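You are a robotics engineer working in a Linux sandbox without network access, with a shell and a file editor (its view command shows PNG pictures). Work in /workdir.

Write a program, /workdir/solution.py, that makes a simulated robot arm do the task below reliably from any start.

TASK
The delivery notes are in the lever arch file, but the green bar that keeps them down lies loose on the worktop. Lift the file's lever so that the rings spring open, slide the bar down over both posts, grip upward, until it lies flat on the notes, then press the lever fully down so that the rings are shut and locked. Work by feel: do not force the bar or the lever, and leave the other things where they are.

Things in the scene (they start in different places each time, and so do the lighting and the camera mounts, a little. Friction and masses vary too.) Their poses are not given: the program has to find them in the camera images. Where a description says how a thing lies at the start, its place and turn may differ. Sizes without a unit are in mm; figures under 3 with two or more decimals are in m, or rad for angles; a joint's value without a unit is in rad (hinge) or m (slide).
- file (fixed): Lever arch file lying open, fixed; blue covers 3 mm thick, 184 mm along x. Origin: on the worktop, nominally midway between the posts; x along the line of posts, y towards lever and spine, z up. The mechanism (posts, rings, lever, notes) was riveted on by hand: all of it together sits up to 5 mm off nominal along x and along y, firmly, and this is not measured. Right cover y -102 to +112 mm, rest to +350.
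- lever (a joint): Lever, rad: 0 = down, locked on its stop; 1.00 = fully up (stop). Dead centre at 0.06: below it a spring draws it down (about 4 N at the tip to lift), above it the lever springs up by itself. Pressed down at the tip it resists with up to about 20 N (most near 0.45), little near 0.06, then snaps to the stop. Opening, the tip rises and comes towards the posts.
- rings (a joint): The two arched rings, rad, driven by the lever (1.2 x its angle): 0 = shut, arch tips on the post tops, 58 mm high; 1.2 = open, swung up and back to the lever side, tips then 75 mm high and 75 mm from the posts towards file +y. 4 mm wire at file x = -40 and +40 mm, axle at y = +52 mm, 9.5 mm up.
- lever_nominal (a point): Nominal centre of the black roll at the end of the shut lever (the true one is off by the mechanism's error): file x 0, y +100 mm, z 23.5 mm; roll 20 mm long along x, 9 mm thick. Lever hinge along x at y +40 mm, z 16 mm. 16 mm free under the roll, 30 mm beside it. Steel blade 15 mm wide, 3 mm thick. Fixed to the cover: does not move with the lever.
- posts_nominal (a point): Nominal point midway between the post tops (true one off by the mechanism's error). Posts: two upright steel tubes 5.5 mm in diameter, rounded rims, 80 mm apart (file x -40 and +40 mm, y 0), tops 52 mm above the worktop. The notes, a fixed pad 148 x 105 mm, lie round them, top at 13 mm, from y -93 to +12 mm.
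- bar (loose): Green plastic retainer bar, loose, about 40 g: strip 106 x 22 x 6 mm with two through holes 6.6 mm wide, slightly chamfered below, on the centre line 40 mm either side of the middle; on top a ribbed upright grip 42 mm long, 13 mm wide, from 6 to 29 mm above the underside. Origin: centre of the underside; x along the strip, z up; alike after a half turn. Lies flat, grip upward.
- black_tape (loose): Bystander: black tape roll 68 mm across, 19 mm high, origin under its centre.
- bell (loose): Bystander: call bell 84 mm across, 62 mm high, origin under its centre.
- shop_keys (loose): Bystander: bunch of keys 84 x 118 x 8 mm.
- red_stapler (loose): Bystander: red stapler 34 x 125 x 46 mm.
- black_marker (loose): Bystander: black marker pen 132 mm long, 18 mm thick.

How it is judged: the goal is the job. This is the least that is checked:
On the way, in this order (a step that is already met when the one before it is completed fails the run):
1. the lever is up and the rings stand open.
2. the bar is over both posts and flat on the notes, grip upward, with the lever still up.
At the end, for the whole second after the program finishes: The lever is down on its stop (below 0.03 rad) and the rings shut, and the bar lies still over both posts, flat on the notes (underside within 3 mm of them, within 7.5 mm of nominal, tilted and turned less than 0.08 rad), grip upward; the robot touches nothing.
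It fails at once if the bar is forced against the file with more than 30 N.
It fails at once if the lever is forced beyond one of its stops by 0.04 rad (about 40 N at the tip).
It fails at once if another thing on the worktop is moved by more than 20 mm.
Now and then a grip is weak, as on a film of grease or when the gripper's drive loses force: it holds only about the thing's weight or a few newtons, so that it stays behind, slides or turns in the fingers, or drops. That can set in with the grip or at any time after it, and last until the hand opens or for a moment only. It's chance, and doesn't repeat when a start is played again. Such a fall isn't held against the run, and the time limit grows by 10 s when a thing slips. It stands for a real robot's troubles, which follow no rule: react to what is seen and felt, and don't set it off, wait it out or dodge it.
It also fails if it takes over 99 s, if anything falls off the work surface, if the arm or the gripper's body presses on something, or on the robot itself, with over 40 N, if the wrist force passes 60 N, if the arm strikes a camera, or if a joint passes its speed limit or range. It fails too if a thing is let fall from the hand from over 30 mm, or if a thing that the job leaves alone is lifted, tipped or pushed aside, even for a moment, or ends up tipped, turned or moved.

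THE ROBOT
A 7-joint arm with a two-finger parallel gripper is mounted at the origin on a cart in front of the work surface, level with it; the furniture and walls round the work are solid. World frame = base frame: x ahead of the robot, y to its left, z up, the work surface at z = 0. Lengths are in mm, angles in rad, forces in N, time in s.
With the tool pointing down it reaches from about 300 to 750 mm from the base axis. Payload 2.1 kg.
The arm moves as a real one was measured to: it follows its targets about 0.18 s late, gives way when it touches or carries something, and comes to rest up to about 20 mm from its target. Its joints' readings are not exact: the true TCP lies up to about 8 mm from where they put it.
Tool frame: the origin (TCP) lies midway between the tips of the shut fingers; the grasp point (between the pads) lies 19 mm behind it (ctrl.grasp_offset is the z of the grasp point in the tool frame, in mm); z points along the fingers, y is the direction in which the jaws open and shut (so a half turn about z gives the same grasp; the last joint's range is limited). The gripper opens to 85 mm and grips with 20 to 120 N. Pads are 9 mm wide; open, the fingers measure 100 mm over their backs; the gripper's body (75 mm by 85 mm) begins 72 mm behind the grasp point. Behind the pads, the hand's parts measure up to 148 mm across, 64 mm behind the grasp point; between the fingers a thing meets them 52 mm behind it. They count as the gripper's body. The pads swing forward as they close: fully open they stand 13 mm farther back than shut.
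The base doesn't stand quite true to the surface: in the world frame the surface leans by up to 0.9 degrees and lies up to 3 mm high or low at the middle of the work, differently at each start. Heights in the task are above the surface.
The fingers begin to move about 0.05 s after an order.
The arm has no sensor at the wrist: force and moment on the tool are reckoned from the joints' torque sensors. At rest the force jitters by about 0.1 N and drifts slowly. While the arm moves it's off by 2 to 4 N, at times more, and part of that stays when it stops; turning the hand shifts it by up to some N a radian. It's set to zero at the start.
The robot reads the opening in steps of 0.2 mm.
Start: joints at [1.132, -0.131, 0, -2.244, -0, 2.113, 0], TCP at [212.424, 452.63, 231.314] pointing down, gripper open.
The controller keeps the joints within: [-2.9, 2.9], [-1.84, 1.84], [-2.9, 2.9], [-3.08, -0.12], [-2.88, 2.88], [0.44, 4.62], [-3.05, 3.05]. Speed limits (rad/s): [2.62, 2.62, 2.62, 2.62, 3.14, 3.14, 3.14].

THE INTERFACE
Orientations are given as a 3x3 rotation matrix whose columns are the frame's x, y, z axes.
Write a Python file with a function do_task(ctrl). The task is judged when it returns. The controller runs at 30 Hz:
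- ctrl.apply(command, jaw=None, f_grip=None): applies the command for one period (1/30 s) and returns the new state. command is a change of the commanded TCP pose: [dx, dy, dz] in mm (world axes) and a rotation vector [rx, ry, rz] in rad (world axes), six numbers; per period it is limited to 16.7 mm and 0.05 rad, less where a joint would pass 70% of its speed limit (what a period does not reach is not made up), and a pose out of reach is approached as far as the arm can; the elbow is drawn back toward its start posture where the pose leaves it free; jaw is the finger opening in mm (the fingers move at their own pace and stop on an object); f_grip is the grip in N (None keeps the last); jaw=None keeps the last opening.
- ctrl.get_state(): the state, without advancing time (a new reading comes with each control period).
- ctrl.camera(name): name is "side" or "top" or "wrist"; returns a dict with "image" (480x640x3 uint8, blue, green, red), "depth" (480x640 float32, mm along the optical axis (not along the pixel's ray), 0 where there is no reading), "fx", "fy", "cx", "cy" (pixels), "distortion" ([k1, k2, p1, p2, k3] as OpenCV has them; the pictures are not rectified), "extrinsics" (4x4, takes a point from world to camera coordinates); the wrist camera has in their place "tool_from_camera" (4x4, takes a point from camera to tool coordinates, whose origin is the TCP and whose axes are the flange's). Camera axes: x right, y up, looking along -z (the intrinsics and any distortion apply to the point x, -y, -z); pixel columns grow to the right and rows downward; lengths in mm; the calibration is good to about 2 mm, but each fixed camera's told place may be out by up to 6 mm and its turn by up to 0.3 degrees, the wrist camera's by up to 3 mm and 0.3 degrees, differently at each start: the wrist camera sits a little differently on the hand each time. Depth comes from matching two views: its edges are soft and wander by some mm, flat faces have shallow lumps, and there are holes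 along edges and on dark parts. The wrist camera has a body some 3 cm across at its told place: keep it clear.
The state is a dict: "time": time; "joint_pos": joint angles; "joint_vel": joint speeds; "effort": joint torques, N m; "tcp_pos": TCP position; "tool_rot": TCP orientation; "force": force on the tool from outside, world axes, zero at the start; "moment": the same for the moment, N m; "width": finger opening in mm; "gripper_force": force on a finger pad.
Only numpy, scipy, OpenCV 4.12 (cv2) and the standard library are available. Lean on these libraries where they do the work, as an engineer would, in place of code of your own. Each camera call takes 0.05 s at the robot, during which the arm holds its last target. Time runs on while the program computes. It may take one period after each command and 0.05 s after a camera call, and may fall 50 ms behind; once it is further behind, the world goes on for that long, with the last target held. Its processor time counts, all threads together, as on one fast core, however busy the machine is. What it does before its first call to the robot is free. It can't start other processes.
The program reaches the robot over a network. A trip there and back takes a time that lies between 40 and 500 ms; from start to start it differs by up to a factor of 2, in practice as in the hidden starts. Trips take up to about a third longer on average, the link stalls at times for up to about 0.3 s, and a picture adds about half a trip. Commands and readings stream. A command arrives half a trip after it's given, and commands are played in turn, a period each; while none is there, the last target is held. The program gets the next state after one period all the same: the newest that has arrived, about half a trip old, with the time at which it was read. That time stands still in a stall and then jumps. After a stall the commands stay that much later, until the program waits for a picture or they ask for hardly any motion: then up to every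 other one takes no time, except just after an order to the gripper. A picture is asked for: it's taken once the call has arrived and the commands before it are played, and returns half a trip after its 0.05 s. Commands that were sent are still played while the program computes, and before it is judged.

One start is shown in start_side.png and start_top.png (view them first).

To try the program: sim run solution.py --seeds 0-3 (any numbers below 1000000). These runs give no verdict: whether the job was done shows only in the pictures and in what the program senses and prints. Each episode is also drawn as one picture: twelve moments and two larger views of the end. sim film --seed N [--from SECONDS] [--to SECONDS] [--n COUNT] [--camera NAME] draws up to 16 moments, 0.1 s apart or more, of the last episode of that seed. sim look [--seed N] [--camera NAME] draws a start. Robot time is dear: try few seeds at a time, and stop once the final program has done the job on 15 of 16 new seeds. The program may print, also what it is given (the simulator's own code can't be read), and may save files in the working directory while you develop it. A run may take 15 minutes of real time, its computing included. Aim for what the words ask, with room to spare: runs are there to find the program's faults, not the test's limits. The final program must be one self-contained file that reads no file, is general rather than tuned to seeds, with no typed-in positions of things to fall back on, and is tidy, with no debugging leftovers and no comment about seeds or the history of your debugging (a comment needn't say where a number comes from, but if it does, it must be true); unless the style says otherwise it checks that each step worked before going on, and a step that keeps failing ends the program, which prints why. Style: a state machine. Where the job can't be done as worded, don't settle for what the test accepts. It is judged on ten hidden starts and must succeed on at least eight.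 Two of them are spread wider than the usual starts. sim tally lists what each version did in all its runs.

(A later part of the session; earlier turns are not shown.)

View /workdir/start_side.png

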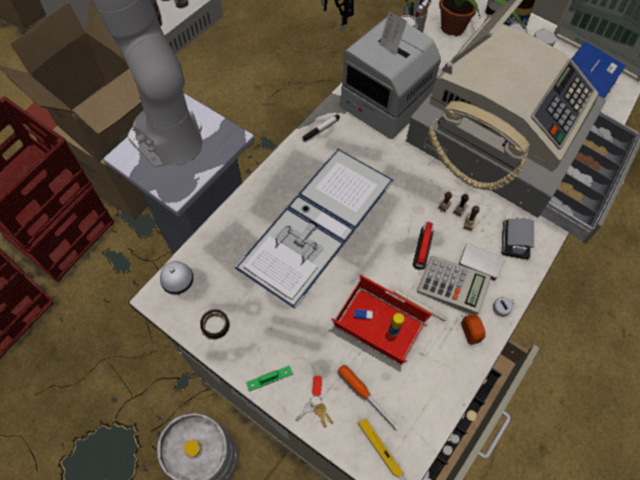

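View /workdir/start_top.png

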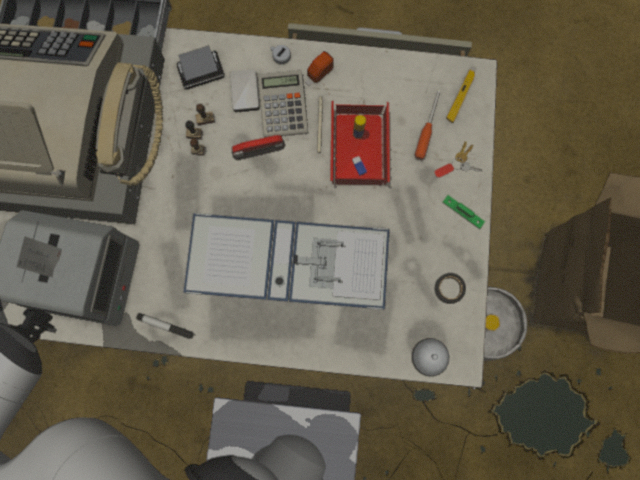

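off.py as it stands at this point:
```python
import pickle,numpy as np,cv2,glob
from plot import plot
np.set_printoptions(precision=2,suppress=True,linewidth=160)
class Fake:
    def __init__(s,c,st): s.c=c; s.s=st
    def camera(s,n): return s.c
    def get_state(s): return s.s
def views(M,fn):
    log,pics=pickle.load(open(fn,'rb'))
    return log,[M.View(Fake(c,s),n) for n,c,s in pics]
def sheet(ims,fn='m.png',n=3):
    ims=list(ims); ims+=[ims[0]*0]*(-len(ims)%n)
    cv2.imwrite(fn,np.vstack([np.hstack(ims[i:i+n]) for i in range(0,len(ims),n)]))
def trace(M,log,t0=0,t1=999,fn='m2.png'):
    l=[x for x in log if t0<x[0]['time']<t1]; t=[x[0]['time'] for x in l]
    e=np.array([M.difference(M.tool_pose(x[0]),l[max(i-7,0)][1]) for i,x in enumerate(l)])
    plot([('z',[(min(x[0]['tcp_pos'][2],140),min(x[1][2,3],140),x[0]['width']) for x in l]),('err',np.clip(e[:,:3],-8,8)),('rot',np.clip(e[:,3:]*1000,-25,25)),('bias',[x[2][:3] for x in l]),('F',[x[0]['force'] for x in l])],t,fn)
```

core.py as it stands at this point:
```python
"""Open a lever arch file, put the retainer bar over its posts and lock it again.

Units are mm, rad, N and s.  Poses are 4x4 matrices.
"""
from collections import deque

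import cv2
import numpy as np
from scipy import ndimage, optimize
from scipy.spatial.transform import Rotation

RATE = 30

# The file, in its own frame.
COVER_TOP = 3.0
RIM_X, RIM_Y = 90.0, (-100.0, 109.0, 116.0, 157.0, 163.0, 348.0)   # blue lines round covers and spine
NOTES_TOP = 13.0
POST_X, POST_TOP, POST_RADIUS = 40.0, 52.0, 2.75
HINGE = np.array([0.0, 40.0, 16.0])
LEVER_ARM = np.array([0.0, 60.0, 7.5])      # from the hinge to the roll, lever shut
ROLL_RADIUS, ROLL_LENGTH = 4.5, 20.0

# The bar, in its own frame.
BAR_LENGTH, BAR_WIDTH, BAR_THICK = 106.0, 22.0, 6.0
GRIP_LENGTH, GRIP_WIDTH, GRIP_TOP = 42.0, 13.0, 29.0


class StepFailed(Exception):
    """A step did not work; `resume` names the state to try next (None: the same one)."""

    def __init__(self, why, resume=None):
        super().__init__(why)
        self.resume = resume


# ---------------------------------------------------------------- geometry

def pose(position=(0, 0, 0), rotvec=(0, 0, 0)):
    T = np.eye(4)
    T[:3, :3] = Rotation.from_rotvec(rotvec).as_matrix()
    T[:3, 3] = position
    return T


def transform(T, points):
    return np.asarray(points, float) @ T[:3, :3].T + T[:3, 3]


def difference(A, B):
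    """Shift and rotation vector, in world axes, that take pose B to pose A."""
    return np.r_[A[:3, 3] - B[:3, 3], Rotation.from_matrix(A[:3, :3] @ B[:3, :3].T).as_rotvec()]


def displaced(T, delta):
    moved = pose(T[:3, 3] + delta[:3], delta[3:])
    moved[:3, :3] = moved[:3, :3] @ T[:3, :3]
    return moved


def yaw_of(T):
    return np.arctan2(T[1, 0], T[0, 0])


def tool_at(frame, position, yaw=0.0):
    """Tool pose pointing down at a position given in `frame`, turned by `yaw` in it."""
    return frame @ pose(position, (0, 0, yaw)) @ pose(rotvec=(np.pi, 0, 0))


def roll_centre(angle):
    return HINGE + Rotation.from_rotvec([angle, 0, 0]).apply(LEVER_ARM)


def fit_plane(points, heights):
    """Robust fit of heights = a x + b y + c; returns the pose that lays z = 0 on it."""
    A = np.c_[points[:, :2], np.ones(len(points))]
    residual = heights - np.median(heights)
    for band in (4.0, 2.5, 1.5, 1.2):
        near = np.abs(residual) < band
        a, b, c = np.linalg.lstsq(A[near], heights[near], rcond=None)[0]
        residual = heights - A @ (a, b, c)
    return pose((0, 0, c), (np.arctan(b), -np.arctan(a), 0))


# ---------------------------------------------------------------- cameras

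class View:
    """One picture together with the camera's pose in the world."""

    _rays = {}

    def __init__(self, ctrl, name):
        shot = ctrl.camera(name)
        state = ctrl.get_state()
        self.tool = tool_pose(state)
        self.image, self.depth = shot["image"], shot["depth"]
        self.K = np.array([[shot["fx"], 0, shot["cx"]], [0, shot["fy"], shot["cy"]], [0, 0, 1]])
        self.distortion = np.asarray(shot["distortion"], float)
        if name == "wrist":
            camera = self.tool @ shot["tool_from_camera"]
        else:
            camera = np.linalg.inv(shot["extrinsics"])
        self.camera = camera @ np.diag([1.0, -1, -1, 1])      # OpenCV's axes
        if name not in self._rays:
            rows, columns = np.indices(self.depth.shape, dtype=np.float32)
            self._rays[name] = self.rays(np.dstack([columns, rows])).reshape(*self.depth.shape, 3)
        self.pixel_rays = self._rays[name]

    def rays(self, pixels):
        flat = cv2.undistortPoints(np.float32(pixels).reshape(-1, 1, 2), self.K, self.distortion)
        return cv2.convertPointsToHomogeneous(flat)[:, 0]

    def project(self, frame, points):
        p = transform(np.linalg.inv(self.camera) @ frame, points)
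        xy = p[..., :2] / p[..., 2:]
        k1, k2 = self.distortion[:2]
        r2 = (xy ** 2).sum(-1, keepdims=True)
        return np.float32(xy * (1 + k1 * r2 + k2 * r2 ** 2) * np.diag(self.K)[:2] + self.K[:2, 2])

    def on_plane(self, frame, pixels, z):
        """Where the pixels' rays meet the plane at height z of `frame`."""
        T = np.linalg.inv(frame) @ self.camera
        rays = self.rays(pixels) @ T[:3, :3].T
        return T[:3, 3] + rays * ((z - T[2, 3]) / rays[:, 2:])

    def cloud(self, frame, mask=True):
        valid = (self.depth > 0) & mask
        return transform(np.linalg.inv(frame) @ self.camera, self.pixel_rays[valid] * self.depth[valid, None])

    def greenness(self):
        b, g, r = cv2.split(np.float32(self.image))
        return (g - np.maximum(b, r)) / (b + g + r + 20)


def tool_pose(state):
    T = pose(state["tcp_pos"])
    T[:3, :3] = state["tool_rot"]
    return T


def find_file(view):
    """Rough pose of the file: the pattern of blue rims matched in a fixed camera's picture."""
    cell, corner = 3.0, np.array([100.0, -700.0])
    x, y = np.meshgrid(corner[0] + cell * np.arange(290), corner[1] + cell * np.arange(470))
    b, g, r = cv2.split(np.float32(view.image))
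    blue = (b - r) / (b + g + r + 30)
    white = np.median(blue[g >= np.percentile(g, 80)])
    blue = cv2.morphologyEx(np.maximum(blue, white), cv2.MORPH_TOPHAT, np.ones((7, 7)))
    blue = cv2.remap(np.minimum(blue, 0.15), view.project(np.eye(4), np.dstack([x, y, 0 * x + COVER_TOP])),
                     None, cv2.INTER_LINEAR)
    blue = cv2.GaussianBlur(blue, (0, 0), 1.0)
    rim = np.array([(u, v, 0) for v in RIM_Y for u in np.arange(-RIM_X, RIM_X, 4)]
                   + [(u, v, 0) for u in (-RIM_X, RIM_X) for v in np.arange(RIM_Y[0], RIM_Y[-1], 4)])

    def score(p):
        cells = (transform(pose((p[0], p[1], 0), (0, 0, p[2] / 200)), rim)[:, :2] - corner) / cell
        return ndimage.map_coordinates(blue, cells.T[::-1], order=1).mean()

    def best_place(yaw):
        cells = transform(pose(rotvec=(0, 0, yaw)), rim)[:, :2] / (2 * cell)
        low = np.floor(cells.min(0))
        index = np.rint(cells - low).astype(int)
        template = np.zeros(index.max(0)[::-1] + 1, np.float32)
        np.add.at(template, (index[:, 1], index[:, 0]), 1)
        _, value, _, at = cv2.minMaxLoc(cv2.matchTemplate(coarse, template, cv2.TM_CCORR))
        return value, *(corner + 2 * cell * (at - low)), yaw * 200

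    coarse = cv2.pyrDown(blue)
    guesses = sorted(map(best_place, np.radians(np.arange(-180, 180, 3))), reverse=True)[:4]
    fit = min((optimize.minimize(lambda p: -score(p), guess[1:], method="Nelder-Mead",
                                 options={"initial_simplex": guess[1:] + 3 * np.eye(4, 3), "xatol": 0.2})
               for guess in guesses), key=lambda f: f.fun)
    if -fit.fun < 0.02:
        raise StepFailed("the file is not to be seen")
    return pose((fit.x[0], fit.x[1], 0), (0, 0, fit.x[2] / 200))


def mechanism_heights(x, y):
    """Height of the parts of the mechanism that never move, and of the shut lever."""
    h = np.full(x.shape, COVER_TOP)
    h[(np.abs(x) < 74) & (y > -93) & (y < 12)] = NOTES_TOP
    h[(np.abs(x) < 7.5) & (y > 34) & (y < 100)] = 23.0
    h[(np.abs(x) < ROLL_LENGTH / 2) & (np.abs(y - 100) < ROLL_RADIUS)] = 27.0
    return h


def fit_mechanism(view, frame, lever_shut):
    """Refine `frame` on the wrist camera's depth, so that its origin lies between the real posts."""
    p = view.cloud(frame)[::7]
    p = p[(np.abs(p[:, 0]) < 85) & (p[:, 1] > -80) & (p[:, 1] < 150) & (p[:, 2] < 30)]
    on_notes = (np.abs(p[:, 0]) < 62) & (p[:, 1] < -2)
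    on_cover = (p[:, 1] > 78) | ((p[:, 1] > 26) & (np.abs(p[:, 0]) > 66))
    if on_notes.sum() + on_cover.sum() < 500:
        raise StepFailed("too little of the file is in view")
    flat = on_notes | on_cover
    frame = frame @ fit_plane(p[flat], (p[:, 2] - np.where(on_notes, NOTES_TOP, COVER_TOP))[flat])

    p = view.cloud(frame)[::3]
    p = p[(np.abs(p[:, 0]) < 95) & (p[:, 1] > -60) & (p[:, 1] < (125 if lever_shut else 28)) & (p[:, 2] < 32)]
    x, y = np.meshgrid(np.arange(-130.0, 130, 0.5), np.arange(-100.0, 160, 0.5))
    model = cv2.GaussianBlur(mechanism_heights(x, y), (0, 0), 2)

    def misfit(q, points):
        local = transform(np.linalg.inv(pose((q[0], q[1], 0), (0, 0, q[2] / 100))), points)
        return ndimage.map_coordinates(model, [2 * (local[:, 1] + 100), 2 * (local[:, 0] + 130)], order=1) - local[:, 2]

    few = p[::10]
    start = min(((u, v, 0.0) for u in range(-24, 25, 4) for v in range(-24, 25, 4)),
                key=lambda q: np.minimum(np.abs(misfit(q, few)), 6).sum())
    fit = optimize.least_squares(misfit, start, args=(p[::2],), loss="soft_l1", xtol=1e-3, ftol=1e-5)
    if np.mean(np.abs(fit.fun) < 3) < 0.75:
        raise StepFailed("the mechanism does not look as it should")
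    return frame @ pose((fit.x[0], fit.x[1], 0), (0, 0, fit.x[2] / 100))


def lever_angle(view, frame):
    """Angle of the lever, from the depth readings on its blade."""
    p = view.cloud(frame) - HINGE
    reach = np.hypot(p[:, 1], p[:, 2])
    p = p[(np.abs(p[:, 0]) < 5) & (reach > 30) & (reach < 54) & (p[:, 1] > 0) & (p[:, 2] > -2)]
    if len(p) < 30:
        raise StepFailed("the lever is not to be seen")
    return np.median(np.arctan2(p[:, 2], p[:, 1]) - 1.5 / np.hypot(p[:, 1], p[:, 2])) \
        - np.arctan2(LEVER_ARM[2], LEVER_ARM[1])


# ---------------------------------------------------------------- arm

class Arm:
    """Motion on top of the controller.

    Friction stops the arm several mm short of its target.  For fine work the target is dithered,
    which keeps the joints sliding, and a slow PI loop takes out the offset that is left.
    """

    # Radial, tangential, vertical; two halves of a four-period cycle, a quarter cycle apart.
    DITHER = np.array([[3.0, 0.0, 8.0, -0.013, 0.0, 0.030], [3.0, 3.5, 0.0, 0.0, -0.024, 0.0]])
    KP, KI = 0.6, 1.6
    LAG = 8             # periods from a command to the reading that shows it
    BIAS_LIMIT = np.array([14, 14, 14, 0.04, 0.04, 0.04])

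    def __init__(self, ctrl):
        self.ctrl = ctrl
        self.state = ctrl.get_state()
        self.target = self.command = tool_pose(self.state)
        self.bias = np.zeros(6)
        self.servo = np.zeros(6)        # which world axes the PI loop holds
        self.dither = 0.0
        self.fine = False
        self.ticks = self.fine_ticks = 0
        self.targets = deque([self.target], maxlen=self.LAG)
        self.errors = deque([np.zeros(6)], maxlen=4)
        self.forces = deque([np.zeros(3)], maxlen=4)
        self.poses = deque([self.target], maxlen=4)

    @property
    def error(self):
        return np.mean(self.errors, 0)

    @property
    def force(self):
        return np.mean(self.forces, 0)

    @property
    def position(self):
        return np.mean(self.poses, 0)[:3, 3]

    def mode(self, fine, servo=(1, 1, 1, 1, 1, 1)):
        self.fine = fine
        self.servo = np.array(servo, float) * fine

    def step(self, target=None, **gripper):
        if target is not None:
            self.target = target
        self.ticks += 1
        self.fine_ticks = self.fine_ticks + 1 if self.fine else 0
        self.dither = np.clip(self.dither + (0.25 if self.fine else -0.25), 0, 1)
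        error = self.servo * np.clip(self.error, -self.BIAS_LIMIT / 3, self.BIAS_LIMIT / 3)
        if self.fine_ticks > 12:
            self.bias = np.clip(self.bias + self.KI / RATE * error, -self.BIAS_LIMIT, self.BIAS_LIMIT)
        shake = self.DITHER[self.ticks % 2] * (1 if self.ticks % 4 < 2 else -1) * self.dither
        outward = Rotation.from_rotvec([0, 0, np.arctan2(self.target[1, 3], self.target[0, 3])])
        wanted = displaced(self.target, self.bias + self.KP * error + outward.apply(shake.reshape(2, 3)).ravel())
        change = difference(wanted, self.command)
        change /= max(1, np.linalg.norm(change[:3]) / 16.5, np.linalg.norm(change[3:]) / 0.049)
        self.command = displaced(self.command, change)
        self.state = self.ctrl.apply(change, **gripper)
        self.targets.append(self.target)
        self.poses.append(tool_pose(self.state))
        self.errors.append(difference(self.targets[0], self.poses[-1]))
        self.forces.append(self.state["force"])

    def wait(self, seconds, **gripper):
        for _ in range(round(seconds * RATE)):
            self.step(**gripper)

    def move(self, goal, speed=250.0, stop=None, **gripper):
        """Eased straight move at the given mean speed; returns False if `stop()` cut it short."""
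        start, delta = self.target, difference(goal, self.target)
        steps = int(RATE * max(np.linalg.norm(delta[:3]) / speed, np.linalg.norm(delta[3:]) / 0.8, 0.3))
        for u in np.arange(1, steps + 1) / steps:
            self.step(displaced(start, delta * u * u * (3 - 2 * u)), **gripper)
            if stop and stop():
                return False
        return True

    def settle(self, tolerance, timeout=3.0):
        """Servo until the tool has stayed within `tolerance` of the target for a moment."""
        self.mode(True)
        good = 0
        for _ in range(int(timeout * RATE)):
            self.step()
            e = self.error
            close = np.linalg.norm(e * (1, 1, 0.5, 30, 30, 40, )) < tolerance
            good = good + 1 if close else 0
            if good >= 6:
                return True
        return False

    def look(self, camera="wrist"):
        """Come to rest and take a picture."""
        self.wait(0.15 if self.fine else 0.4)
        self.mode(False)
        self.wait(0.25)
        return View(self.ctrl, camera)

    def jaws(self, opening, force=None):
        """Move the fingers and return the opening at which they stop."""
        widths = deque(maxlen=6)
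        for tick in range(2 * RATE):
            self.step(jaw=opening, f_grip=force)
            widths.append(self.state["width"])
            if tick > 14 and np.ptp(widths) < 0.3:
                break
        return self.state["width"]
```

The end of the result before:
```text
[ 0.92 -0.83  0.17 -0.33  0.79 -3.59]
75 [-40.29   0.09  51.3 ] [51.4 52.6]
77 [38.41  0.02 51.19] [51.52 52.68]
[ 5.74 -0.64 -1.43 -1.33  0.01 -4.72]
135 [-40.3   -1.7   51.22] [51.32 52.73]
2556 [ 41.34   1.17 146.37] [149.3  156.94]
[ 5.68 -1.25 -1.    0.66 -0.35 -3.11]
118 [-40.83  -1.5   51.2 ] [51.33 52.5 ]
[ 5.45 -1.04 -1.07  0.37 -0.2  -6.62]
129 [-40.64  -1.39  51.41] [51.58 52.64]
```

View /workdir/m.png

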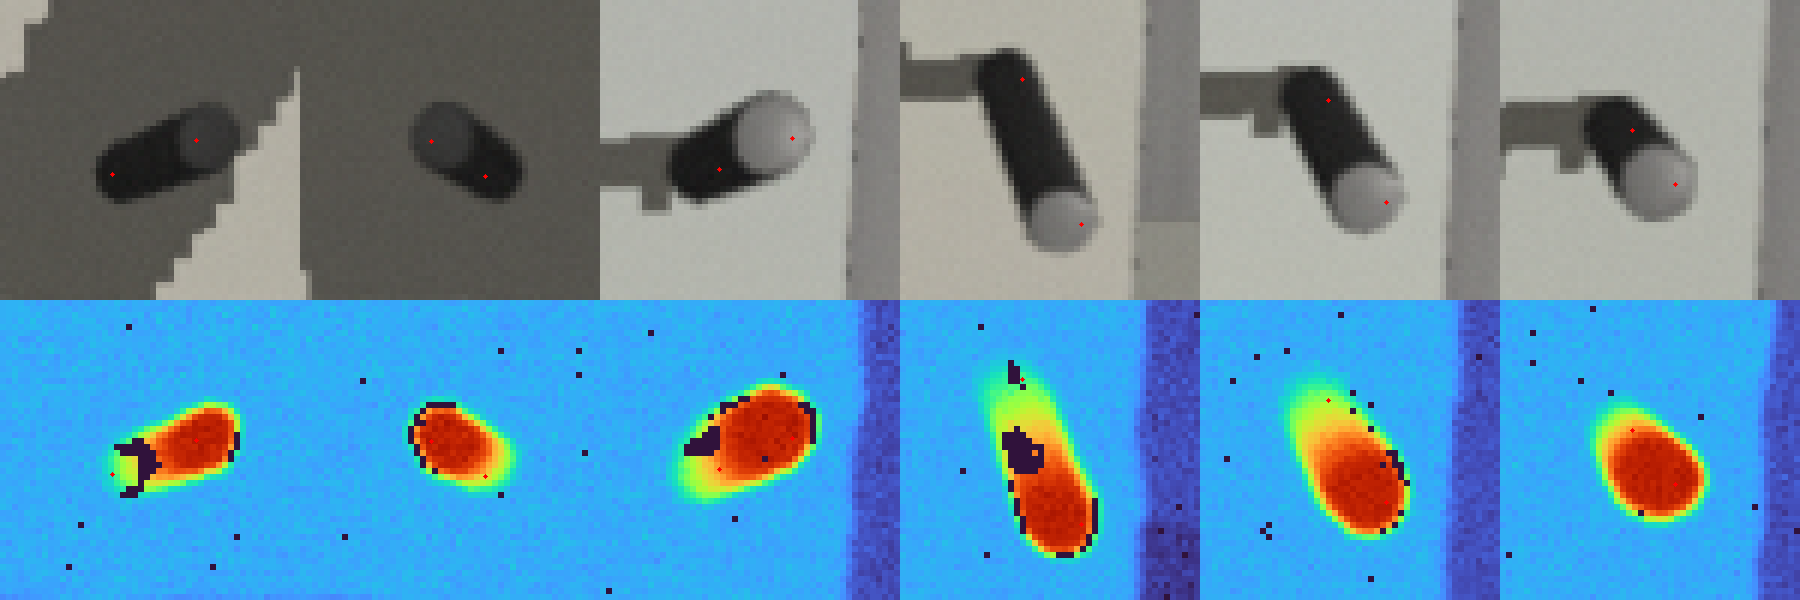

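```bash
cd /workdir; cat > t3.py <<'E'
import core as M
from off import *
log,V=views(M,'d/e214450799.pkl')
l,P,_=pickle.load(open('d/p1.pkl','rb'))
W=[M.View(Fake(c,c['s']),'wrist') for c in P]
S=[pickle.load(open(f,'rb')) for f in sorted(glob.glob('d/start*'))]; S=[M.View(Fake(d['wrist'],d['s']),'wrist') for d in S]
o=[]
for v in (V[1],V[5],W[2],W[4],S[0],S[1],S[2],S[3]):
    p=v.cloud(v.tool); p=p[(p[:,2]<15)&(p[:,2]>-70)&(abs(p[:,0])<25)]
    a=np.full((600,450,3),255,np.uint8)
    for q in p: 
        cv2.circle(a,(int(100+q[0]*7),int(500+q[2]*7)),1,(255,0,0) if q[1]>0 else (0,0,255),-1)
        if q[0]<2: cv2.circle(a,(int(260+(abs(q[1])-(17 if v not in S else 42))*7),int(500+q[2]*7)),1,(255,0,0) if q[1]>0 else (0,0,255),-1)
    for k in range(-70,20,10): cv2.line(a,(0,500+k*7),(450,500+k*7),(0,0,0))
    for k in (-4.5,0,4.5): cv2.line(a,(int(100+k*7),0),(int(100+k*7),600),(0,0,0))
    o.append(a)
sheet(o,n=4)
sheet([cv2.resize(v.image[280:420,260:420],None,fx=4,fy=4,interpolation=0) for v in (V[1],V[5],W[2],W[4],V[8],V[9])],'m2.png')
E
python3 t3.py
```

View /workdir/m.png

View /workdir/m2.png

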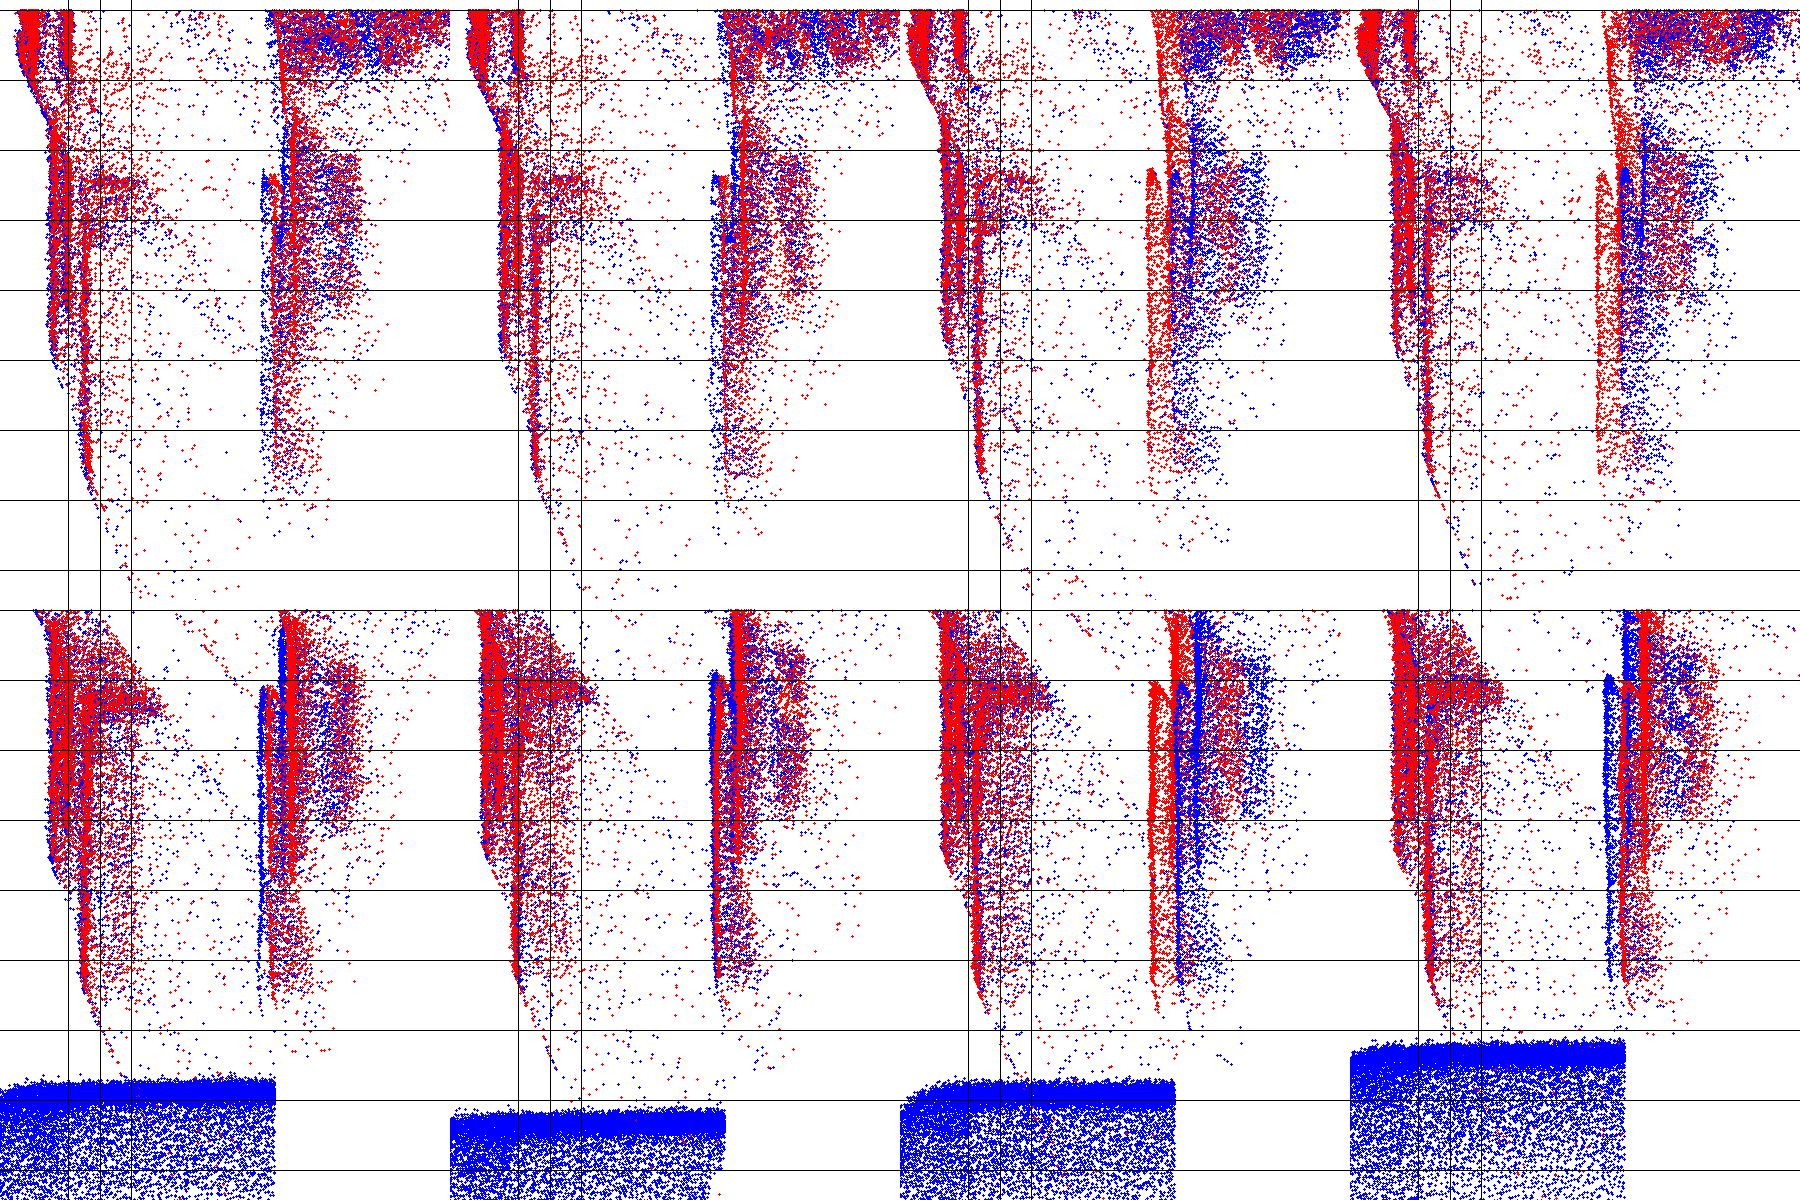

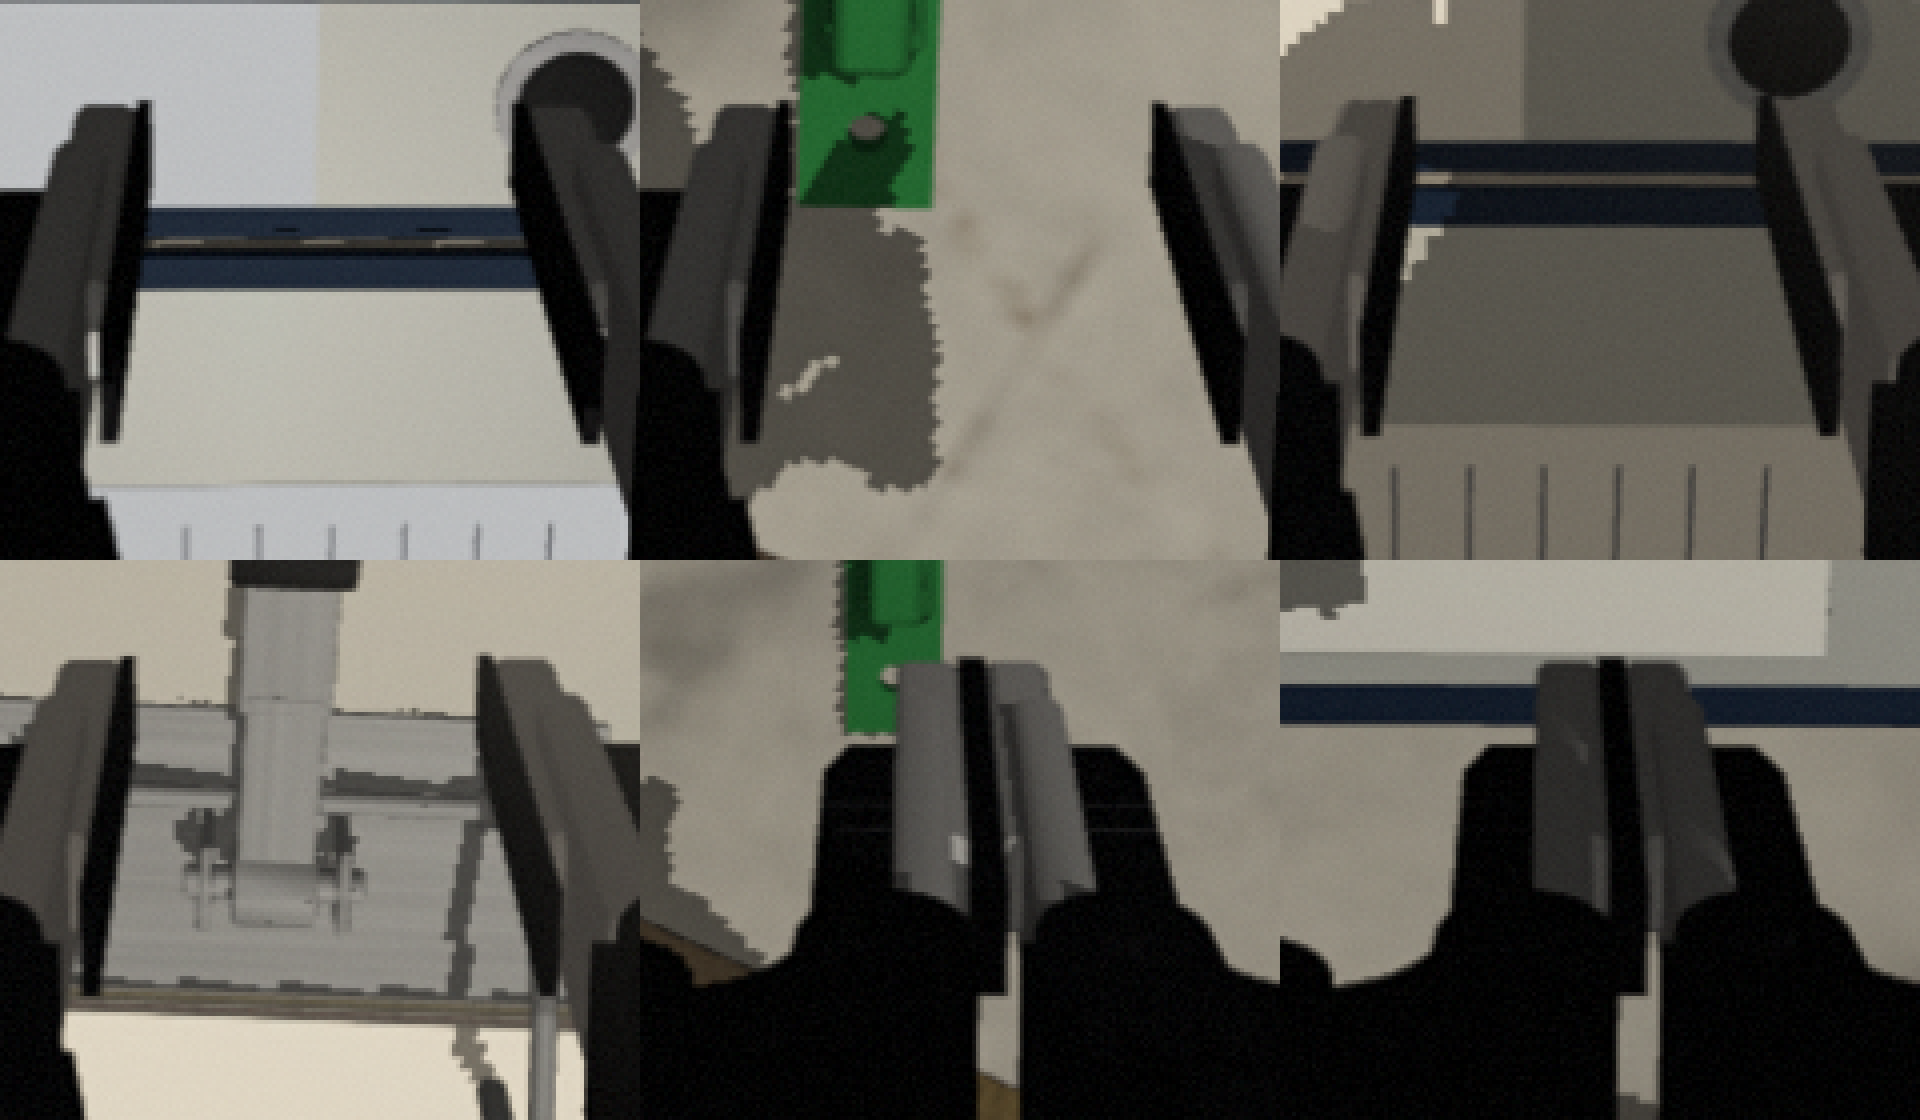

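```bash
cd /workdir; python3 - <<'E'
s=open('core.py').read()
s=s.replace('''    def __init__(self, ctrl, name):
        shot''','''    def __init__(self, ctrl, name, mount_error=(0, 0, 0)):
        shot''').replace('self.tool @ shot["tool_from_camera"]','self.tool @ pose(np.negative(mount_error)) @ shot["tool_from_camera"]')
s=s.replace('''GRIP_TOP = 42.0, 13.0, 29.0
''','''GRIP_TOP = 42.0, 13.0, 29.0

PAD_WIDTH = 9.0
''')
a=s.index('# ---------------------------------------------------------------- arm')
s=s[:a].rstrip()+'''


def rings_open(view, frame):
    """True if nothing stands where the shut arches would be."""
    p = view.cloud(frame)
    return np.count_nonzero((np.abs(np.abs(p[:, 0]) - POST_X) < 4) & (np.abs(p[:, 1] - 20) < 10)
                            & (np.abs(p[:, 2] - 55) < 8)) < 40


def mount_error(view):
    """How far the wrist camera sees the open fingertips from where they are, in the tool frame."""
    p = view.cloud(view.tool)
    p = p[(np.abs(p[:, 0] + 3) < 7) & (np.abs(p[:, 1]) < 40) & (np.abs(p[:, 2] + 14) < 7)]
    fingers = p[p[:, 1] > 0], p[p[:, 1] < 0]
    if min(map(len, fingers)) < 30:
        return np.zeros(3)
    front = np.mean([np.percentile(finger[:, 0], 30) for finger in fingers])
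    middle = np.mean([np.median(finger[finger[:, 0] < front + 1, 1]) for finger in fingers])
    return np.clip([front + PAD_WIDTH / 2, middle, 0], -4, 4)


def find_posts(view, frame):
    """Refine `frame` on the two post tops: depth finds them, their round outlines place them."""
    cloud = view.cloud(frame)
    cloud = cloud[np.abs(cloud[:, 2] - POST_TOP) < 3]
    shade = np.log(np.float32(cv2.cvtColor(view.image, cv2.COLOR_BGR2GRAY)) + 10)
    turn = np.linspace(0, 2 * np.pi, 40, endpoint=False)
    circle = np.c_[np.cos(turn), np.sin(turn), 0 * turn]
    shifts = np.mgrid[-1.5:1.51:0.075, -1.5:1.51:0.075, 0:1].reshape(3, -1).T
    tops = []
    for x in (-POST_X, POST_X):
        top = cloud[np.hypot(cloud[:, 0] - x, cloud[:, 1]) < 10]
        if len(top) < 25:
            raise StepFailed("a post is not to be seen")
        centres = np.r_[np.median(top[:, :2], 0), POST_TOP - 0.5] + shifts
        inner, outer = (cv2.remap(shade, view.project(frame, centres[:, None] + radius * circle), None,
                                  cv2.INTER_LINEAR) for radius in (POST_RADIUS - 0.3, POST_RADIUS + 0.3))
        tops.append(centres[np.argmax(np.sqrt(np.abs(inner - outer)).sum(1))])
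    span = tops[1] - tops[0]
    print("posts", tops, np.linalg.norm(span))  # DBG
    if abs(np.linalg.norm(span) - 2 * POST_X) > 2:
        raise StepFailed("the posts were not seen clearly")
    return frame @ pose(np.mean(tops, 0) * (1, 1, 0), (0, 0, np.arctan2(span[1], span[0])))


def green_patches(view):
    count, labels, stats, _ = cv2.connectedComponentsWithStats(np.uint8(view.greenness() > 0.1))
    return [labels == i for i in range(1, count) if stats[i, cv2.CC_STAT_AREA] > 40]


def spot_bar(view):
    """Rough pose of the bar, from its outline in a fixed camera's picture; None if it is not there."""
    best, least = None, 50.0
    for patch in green_patches(view):
        cloud = view.cloud(np.eye(4), patch)
        if len(cloud) < 10 or not -15 < np.median(cloud[:, 2]) < 90:
            continue
        outline = view.on_plane(np.eye(4), cv2.findNonZero(np.uint8(patch)), np.median(cloud[:, 2]))
        centre, size, degrees = cv2.minAreaRect(np.float32(outline[:, :2]))
        misfit = abs(max(size) - BAR_LENGTH) + abs(min(size) - BAR_WIDTH)
        if misfit < least:
            best, least = pose((*centre, 0), (0, 0, np.radians(degrees + 90 * (size[0] < size[1])))), misfit
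    return best


def bar_distance(p):
    """Signed distance from points in the bar's frame to its surface."""
    def box(centre_z, size):
        d = np.abs(p - (0, 0, centre_z)) - np.divide(size, 2)
        return np.linalg.norm(np.maximum(d, 0), axis=1) + np.minimum(d.max(1), 0)
    return np.minimum(box(BAR_THICK / 2, (BAR_LENGTH, BAR_WIDTH, BAR_THICK)),
                      box(GRIP_TOP / 2, (GRIP_LENGTH, GRIP_WIDTH, GRIP_TOP)))


def fit_bar(view, near):
    """Pose of the bar, in any attitude, from the green depth readings round the pose `near`.

    Its x axis points the way that of `near` does.  None if no bar is seen there.
    """
    green = cv2.erode(np.uint8(view.greenness() > 0.1), np.ones((2, 2))) > 0
    p = view.cloud(near, green)
    p = p[np.linalg.norm(p, axis=1) < 100]
    if len(p) < 400:
        return None
    p = p[::len(p) // 400]
    axis = np.linalg.svd(p - p.mean(0), full_matrices=False)[2][0]
    yaw = np.arctan(axis[1] / axis[0])
    along = p @ (np.cos(yaw), np.sin(yaw), 0)
    middle = p.mean(0) + (np.percentile(along, (1, 99)).mean() - along.mean()) * np.array([np.cos(yaw), np.sin(yaw), 0])
    best = None
    for roll, pitch, depth in ((0, 0, 12), (0, 0.5, 12), (0, -0.5, 12), (1.76, 0, 12), (-1.76, 0, 12), (np.pi, 0, 3)):
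        start = pose(middle, (0, 0, yaw)) @ pose(rotvec=(roll, pitch, 0)) @ pose((0, 0, -depth))
        local = transform(np.linalg.inv(start), p)
        fit = optimize.least_squares(lambda q: bar_distance(transform(pose(q[:3], q[3:] / 40), local)),
                                     np.zeros(6), loss="cauchy", f_scale=0.7, ftol=1e-3, max_nfev=30)
        share = np.mean(np.abs(fit.fun) < 1.2)
        if best is None or share > best[0]:
            best = share, near @ start @ np.linalg.inv(pose(fit.x[:3], fit.x[3:] / 40))
        if share > 0.8:
            break
    print("bar share", best[0], roll, pitch)  # DBG
    return best[1] if best[0] > 0.6 else None


def refine_on_holes(view, bar):
    """Shift and turn the bar's pose so that its holes lie where the picture shows them."""
    green = np.float32(view.image[..., 1]) - view.image[..., (0, 2)].max(-1)
    x, y = np.meshgrid(np.arange(-6, 6.01, 0.2), np.arange(-6, 6.01, 0.2))
    holes = []
    for side in (-POST_X, POST_X):
        pixels = view.project(bar, np.dstack([x + side, y, 0 * x + BAR_THICK / 2]))
        patch = cv2.remap(green, pixels, None, cv2.INTER_LINEAR)
        labels, count = ndimage.label(patch < 0.4 * np.percentile(patch, 50))
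        rim = np.r_[labels[0], labels[-1], labels[:, 0], labels[:, -1]]
        sizes = np.bincount(labels.ravel())
        sizes[rim] = sizes[0] = 0
        if sizes.max() < 60:
            raise StepFailed("a hole of the bar is not to be seen")
        hole = labels == sizes.argmax()
        holes.append(np.array([x[hole].mean() + side, y[hole].mean(), 0]))
    span = holes[1] - holes[0]
    print("holes", holes)  # DBG
    return bar @ pose(holes[0], (0, 0, np.arctan2(span[1], span[0]))) @ pose((POST_X, 0, 0))


'''+s[a:]
s=s.replace('''    KP, KI = 0.6, 1.6
''','''    KP = np.array([1.4, 0.4, 0.9, 0.6, 0.6, 0.6])
    KI = np.array([1.8, 1.5, 1.8, 1.5, 1.5, 1.5])
''')
a=s.index('        error = self.servo * np.clip'); b=s.index('        change = difference(wanted')
s=s[:a]+'''        outward = np.kron(np.eye(2), pose(rotvec=(0, 0, np.arctan2(self.target[1, 3], self.target[0, 3])))[:3, :3])
        error = outward.T @ (self.servo * np.clip(self.error, -self.BIAS_LIMIT / 4, self.BIAS_LIMIT / 4))
        steady = np.linalg.norm(self.target[:3, 3] - self.targets[0][:3, 3]) < 3
        self.steady_ticks = self.steady_ticks + 1 if self.fine and steady else 0
        if self.steady_ticks > 10 and not self.stale:
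            self.bias = np.clip(self.bias + outward @ (self.KI * error) / RATE, -self.BIAS_LIMIT, self.BIAS_LIMIT)
        shake = self.DITHER[self.ticks % 2] * (1 if self.ticks % 4 < 2 else -1) * self.dither
        wanted = displaced(self.target, self.bias + outward @ (self.KP * error + shake))
'''+s[b:]
s=s.replace("        self.fine_ticks = self.fine_ticks + 1 if self.fine else 0\n","").replace("self.fine_ticks = 0","self.steady_ticks = 0")
s=s.replace('''        self.targets.append(self.target)
''','''        self.times.append(self.state["time"])
        self.targets.append(self.target)
''').replace('''        self.targets = deque(''','''        self.times = deque([-1.0, self.state["time"]], maxlen=3)
        self.targets = deque(''').replace('''    @property
    def error(self):''','''    @property
    def stale(self):
        """The link has stalled: the readings are not new."""
        return self.times[0] == self.times[-1]

    @property
    def error(self):''')
s=s.replace('''            if stop and stop():''','''            while stop and self.stale:
                self.step()
            if stop and stop():''')
a=s.index('    def look(self'); b=s.index('    def jaws')
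s=s[:a]+'''    def rest(self):
        self.wait(0.1 if self.fine else 0.35)
        self.mode(False)
        self.wait(0.25)

'''+s[b:]
s=s.replace("30, 30, 40, )","30, 30, 40)")
open('core.py','w').write(s)
E
cat > task.py <<'E'


# ---------------------------------------------------------------- the job

class Job:
    """The state machine: each state is a method that returns the name of the next one."""

    MAX_FAILURES = 4            # of any one state
    TRAVEL_HEIGHT = 230.0       # of the TCP, on the way from the start
    LOOK_HEIGHT = 115.0         # clears the open lever and everything near the file
    CARRY_HEIGHT = 90.0
    GRASP_HEIGHT = 11.0         # of the TCP above the bar's underside
    OPENING = 34.0
    LEVER_YAW = np.pi / 2       # jaws along the roll

    def __init__(self, ctrl):
        self.ctrl = ctrl
        self.arm = Arm(ctrl)
        self.mount_error = np.zeros(3)
        self.file = None        # origin on the worktop, midway between the real posts
        self.bar = None         # where the bar was last seen lying
        self.held = None        # the bar in the tool frame
        self.lever = 0.0

    def run(self):
        state, failures = "survey", Counter()
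        while state != "done":
            self.rep(state)  # DBG
            try:
                state = getattr(self, state)()
            except StepFailed as failure:
                failures[state] += 1
                print(f"{self.arm.state['time']:.1f} s, {state}: {failure}")
                if failures[state] >= self.MAX_FAILURES:
                    print(f"Giving up: '{state}' keeps failing.")
                    return
                state = failure.resume or state
        print(f"{self.arm.state['time']:.1f} s: the bar is on the notes and the lever is locked.")

    # -- helpers

    def rep(self, t):  # DBG
        a = self.arm  # DBG
        print('  [%s] t%.1f' % (t, a.state['time']), 'e', a.error[:3], a.error[3:] * 1000, 'F', a.force, 'w', a.state['width'], 'at', None if self.file is None else self.in_file(a.position))  # DBG

    def look(self, camera="wrist"):
        self.arm.rest()
        return View(self.ctrl, camera, self.mount_error)

    def in_file(self, point):
        return transform(np.linalg.inv(self.file), point)

    def rise(self, height, speed=120.0):
        """Straight up to at least `height` above the worktop."""
        self.arm.mode(False)
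        missing = height - self.in_file(self.arm.target[:3, 3])[2]
        if missing > 1:
            self.arm.move(pose(missing * self.file[:3, 2]) @ self.arm.target, speed)

    def feel_towards(self, goal, speed, limit):
        """Move until the goal is reached (True) or the force has changed by `limit` (False)."""
        free = self.arm.force
        return self.arm.move(goal, speed, stop=lambda: np.linalg.norm(self.arm.force - free) > limit)

    def lower_fingers(self, frame, position, yaw, clearance):
        """Bring the open fingers down round a thing, by feel."""
        arm = self.arm
        arm.mode(False)
        arm.move(tool_at(frame, np.add(position, (0, 0, clearance + 8)), yaw), 110)
        arm.mode(True)
        arm.move(tool_at(frame, np.add(position, (0, 0, clearance)), yaw))
        arm.settle(1.5, 2.0)
        if not self.feel_towards(tool_at(frame, position, yaw), 28, 10):
            self.rise(self.LOOK_HEIGHT)
            raise StepFailed("the fingers met something on the way down")
        arm.settle(1.2, 1.5)
        arm.mode(False)

    def bar_in_hand(self, view):
        """The bar's pose in the tool frame, checked against how it was gripped."""
        gripped = pose((0, 0, self.GRASP_HEIGHT), (np.pi, 0, 0))
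        bar = fit_bar(view, view.tool @ gripped) if self.arm.state["width"] > GRIP_WIDTH / 2 else None
        if bar is None or np.linalg.norm(difference(bar, view.tool @ gripped)[:3]) > 30:
            raise StepFailed("the bar is not in the hand", "find_bar")
        self.held = np.linalg.inv(view.tool) @ bar
        slip = difference(self.held, gripped)
        print("slip", slip[:3], slip[3:] * 1000)  # DBG
        if np.linalg.norm(slip[:3]) > 6 or np.linalg.norm(slip[3:]) > 0.1:
            raise StepFailed("the bar has slipped in the fingers", "set_bar_down")
        return bar

    # -- states

    def survey(self):
        """Find the file from afar and bring the hand over it."""
        top = self.look("top")
        self.file, self.bar = find_file(top), spot_bar(top)
        self.arm.move(tool_at(self.file, (0, 95, self.TRAVEL_HEIGHT), self.LEVER_YAW), 300, jaw=self.OPENING)
        return "open_lever"

    def open_lever(self):
        """Pinch the roll by its ends, lift it over the dead centre and let it spring up."""
        arm = self.arm
        arm.move(tool_at(self.file, (0, 95, self.LOOK_HEIGHT), self.LEVER_YAW), 200, jaw=self.OPENING)
        self.mount_error = np.zeros(3)
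        self.mount_error = mount_error(self.look())
        print("mount", self.mount_error)  # DBG
        view = View(self.ctrl, "wrist", self.mount_error)
        self.file = fit_mechanism(view, self.file, lever_shut=True)
        self.lower_fingers(self.file, roll_centre(0) - (0, 0, 7), self.LEVER_YAW, clearance=22)
        self.rep('at roll')  # DBG
        if arm.jaws(0, 40) > ROLL_LENGTH / 2:
            start = self.in_file(arm.position)[2]
            free = arm.force
            arm.move(tool_at(self.file, roll_centre(0.4) - (0, 0, 7), self.LEVER_YAW), 16,
                     stop=lambda: self.in_file(arm.position)[2] > start + 9 or np.linalg.norm(arm.force - free) > 15)
            arm.wait(0.2)
        self.rep('lifted')  # DBG
        arm.jaws(self.OPENING)
        self.rise(self.LOOK_HEIGHT)
        view = self.look()
        self.lever = lever_angle(view, self.file)
        print("lever", self.lever)  # DBG
        if self.lever < 0.85 or not rings_open(view, self.file):
            raise StepFailed("the lever did not spring up")
        return "pick_bar" if self.bar is not None else "find_bar"

    def find_bar(self):
        """Look for the bar with the fixed cameras, the arm out of their way."""
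        self.arm.jaws(self.OPENING)
        self.rise(self.LOOK_HEIGHT)
        self.arm.move(tool_at(self.file, (-60, 200, self.TRAVEL_HEIGHT)))
        for camera in ("top", "side"):
            self.bar = spot_bar(self.look(camera))
            if self.bar is not None:
                return "pick_bar"
        raise StepFailed("the bar is not to be seen")

    def pick_bar(self):
        """Take the bar by its grip."""
        arm = self.arm
        turn = (yaw_of(self.bar) - yaw_of(self.file) + np.pi / 2) % np.pi - np.pi / 2
        over = self.file @ pose(self.in_file(self.bar[:3, 3]) * (1, 1, 0), (0, 0, turn))
        arm.move(tool_at(over, (10, 0, self.LOOK_HEIGHT)), jaw=self.OPENING)
        bar = fit_bar(self.look(), over)
        if bar is None:
            raise StepFailed("the bar is not where it was seen", "find_bar")
        self.bar = bar
        print("bar", difference(bar, over))  # DBG
        if bar[:3, 2] @ self.file[:3, 2] < np.cos(0.5):
            raise StepFailed("the bar lies with its grip not upward")
        if bar[:3, 2] @ self.file[:3, 2] > np.cos(0.08):
            bar = self.file @ pose(self.in_file(bar[:3, 3]), (0, 0, yaw_of(np.linalg.inv(self.file) @ bar)))
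        self.lower_fingers(bar, (0, 0, self.GRASP_HEIGHT), 0, clearance=30)
        self.rep('at bar')  # DBG
        width = arm.jaws(0, 70)
        if abs(width - GRIP_WIDTH) > 5:
            arm.jaws(self.OPENING)
            self.rise(self.LOOK_HEIGHT)
            raise StepFailed("the fingers missed the grip")
        self.rise(self.CARRY_HEIGHT, 80)
        return "aim_bar"

    def aim_bar(self):
        """Hold the bar beside the posts, where one picture shows both them and its holes."""
        arm = self.arm
        arm.move(tool_at(self.file, (52, -24, self.CARRY_HEIGHT)), 200)
        arm.mode(True)
        arm.move(tool_at(self.file, (52, -24, POST_TOP + self.GRASP_HEIGHT + 12)), 50)
        arm.settle(2.0, 1.5)
        view = self.look()
        bar = self.bar_in_hand(view)
        self.held = np.linalg.inv(view.tool) @ refine_on_holes(view, bar)
        self.file = find_posts(view, fit_mechanism(view, self.file, lever_shut=False))
        return "thread_bar"

    def tool_for_bar(self, x, y, z):
        return self.file @ pose((x, y, z)) @ np.linalg.inv(self.held)

    def bar_height(self):
        """Height of the held bar's underside."""
        return self.in_file(transform(np.mean(self.arm.poses, 0), self.held[:3, 3]))[2]

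    def thread_bar(self):
        """Ease the holes onto the posts."""
        arm = self.arm
        arm.mode(True)
        arm.move(self.tool_for_bar(0, 0, POST_TOP + 11), 55)
        arm.move(self.tool_for_bar(0, 0, POST_TOP + 4), 15)
        print(arm.settle(0.4, 4.0))  # DBG
        self.rep('hover')  # DBG
        self.look(); arm.settle(0.4, 2.0)  # DBG
        free = arm.force
        arm.mode(True, servo=(1, 1, 0, 1, 1, 1))
        height = POST_TOP + 4
        for _ in range(5 * RATE):
            push = (arm.force - free)[2]
            if self.bar_height() < POST_TOP - 6:
                self.rep('in')  # DBG
                return "seat_bar"
            if not arm.stale:
                height -= np.clip(7 - push, -6, 6) * 1.2 / RATE
            arm.step(self.tool_for_bar(0, 0, height))
        self.rep('blocked')  # DBG
        self.rise(self.CARRY_HEIGHT, 50)
        raise StepFailed("the holes did not find the posts", "aim_bar")

    def seat_bar(self):
        """Slide the bar down to the notes and let go."""
        arm = self.arm
        free = arm.force
        arm.mode(True, servo=(0, 0, 0, 1, 1, 0))
        height = self.bar_height() - 3
        for _ in range(5 * RATE):
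            push = (arm.force - free)[2]
            if self.bar_height() < NOTES_TOP + 2.5 and push > 4:
                break
            if not arm.stale:
                height -= np.clip(12 - push, -12, 12) / 12 * np.clip(height - NOTES_TOP, 10, 25) / RATE
            arm.step(self.tool_for_bar(0, 0, height))
        self.rep('seated')  # DBG
        arm.move(self.tool_for_bar(0, 0, self.bar_height()))
        arm.mode(False)
        arm.jaws(self.OPENING - 4)
        self.rise(self.LOOK_HEIGHT, 90)
        return "check_bar"

    def check_bar(self):
        """See that the bar lies flat over both posts."""
        self.arm.move(tool_at(self.file, (10, 40, self.LOOK_HEIGHT)), 150)
        view = self.look()
        self.file = fit_mechanism(view, self.file, lever_shut=False)
        self.lever = lever_angle(view, self.file)
        bar = fit_bar(view, self.file)
        if bar is None:
            raise StepFailed("the bar is not on the file", "find_bar")
        self.bar = bar
        off = difference(np.linalg.inv(self.file) @ bar, pose((0, 0, NOTES_TOP)))
        print("bar off", off, "lever", self.lever)  # DBG
        if np.hypot(*off[:2]) > 4 or abs(off[5]) > 0.08:
            raise StepFailed("the bar is not over both posts", "pick_bar")
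        if off[2] > 2 or np.hypot(*off[3:5]) > 0.06:
            raise StepFailed("the bar has stuck above the notes", "push_bar")
        return "press_lever"

    def press_lever(self):
        """Press the roll down with the fingertips, following it along its arc."""
        arm = self.arm
        tip = np.array([roll_centre(angle) + (0, -2, ROLL_RADIUS) for angle in np.linspace(0, 1, 21)])
        bottom = tip[0, 2]
        arm.move(tool_at(self.file, tip[-1] + (0, 0, 18)), 100, jaw=3, f_grip=100)
        arm.mode(True)
        arm.move(tool_at(self.file, tip[-1] + (0, 0, 7)), 30)
        arm.settle(1.2, 2.0)
        free = arm.force
        arm.mode(True, servo=(1, 0, 0, 1, 1, 1))
        height = tip[-1, 2] + 7
        for tick in range(8 * RATE):
            push, reached = (arm.force - free)[2], self.in_file(arm.position)[2]
            if tick % 8 == 0: self.rep('press %.1f' % height)  # DBG
            if reached < bottom + 2.5 and (push > 8 or height < bottom - 8):
                break
            if not arm.stale:
                height -= np.clip(30 - push, -8, 8) / 8 * np.clip(reached - bottom, 8, 18) / RATE
            arm.step(tool_at(self.file, (0, np.interp(reached - 2, tip[:, 2], tip[:, 1]), height)))
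        self.rep('pressed')  # DBG
        self.rise(self.LOOK_HEIGHT, 90)
        return "check_lever"

    def check_lever(self):
        self.arm.move(tool_at(self.file, (10, 50, self.LOOK_HEIGHT)), 150, jaw=self.OPENING)
        view = self.look()
        self.lever = lever_angle(view, self.file)
        print("lever", self.lever, rings_open(view, self.file))  # DBG
        if self.lever > 0.06 or rings_open(view, self.file):
            raise StepFailed("the lever is not locked", "press_lever")
        return "done"


def do_task(ctrl):
    Job(ctrl).run()
E
sed -i 's/from collections import deque/from collections import Counter, deque/' core.py
cat > t4.py <<'E'
import core as M,time
from off import *
log,V=views(M,'d/e214450799.pkl'); F,B=pickle.load(open('d/FB.pkl','rb'))
b=M.spot_bar(V[0]); print(b)
for i in (5,6):
    t=time.time(); k=M.fit_bar(V[i],b@M.pose(rotvec=(0,0,0))); print(k,time.time()-t); M.refine_on_holes(V[i],k)
print([M.mount_error(V[i]) for i in (1,2,4,5)],[ (M.rings_open(V[i],F),M.lever_angle(V[i],F)) for i in (1,2,4)])
for i in(4,9):
    t=time.time();print(M.find_posts(V[i],M.fit_mechanism(V[i],F,False)),time.time()-t)
E
python3 t4.py
```

```text
[[  -0.44   -0.9     0.    560.91]
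 [   0.9    -0.44    0.   -299.4 ]
 [   0.      0.      1.      0.  ]
 [   0.      0.      0.      1.  ]]
bar share 0.8429951690821256 0 0
[[  -0.41   -0.91   -0.01  560.61]
 [   0.91   -0.41    0.   -309.9 ]
 [  -0.01   -0.01    1.     -0.26]
 [   0.      0.      0.      1.  ]] 0.011127948760986328
holes [array([-40.64,  -0.59,   0.  ]), array([39.63,  0.23,  0.  ])]
bar share 0.8337408312958435 0 0
[[  -0.43   -0.9    -0.01  558.92]
 [   0.9    -0.43    0.   -313.52]
 [  -0.01   -0.01    1.     -0.46]
 [   0.      0.      0.      1.  ]] 0.008092880249023438
holes [array([-40.68,   1.1 ,   0.  ]), array([39.75, -0.31,  0.  ])]
[array([ 2.11, -1.  ,  0.  ]), array([ 2.06, -0.64,  0.  ]), array([ 1.81, -0.45,  0.  ]), array([ 2.02, -0.78,  0.  ])] [(np.False_, np.float64(0.03269723038833777)), (np.False_, np.float64(0.034383549677861225)), (np.True_, np.float64(1.0526049318548758))]
posts [array([-41.05,  -0.08,  51.5 ]), array([38.93, -0.4 , 51.5 ])] 79.97522743246495
[[  0.99   0.13  -0.01 494.74]
 [ -0.13   0.99  -0.   -47.44]
 [  0.01   0.     1.     2.49]
 [  0.     0.     0.     1.  ]] 0.09056687355041504
posts [array([-40.26,  -1.22,  51.5 ]), array([39.86, -1.45, 51.5 ])] 80.11889019314546
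[[  0.99   0.13  -0.01 500.28]
 [ -0.13   0.99  -0.   -48.44]
 [  0.01   0.     1.     0.9 ]
 [  0.     0.     0.     1.  ]] 0.09998798370361328
```

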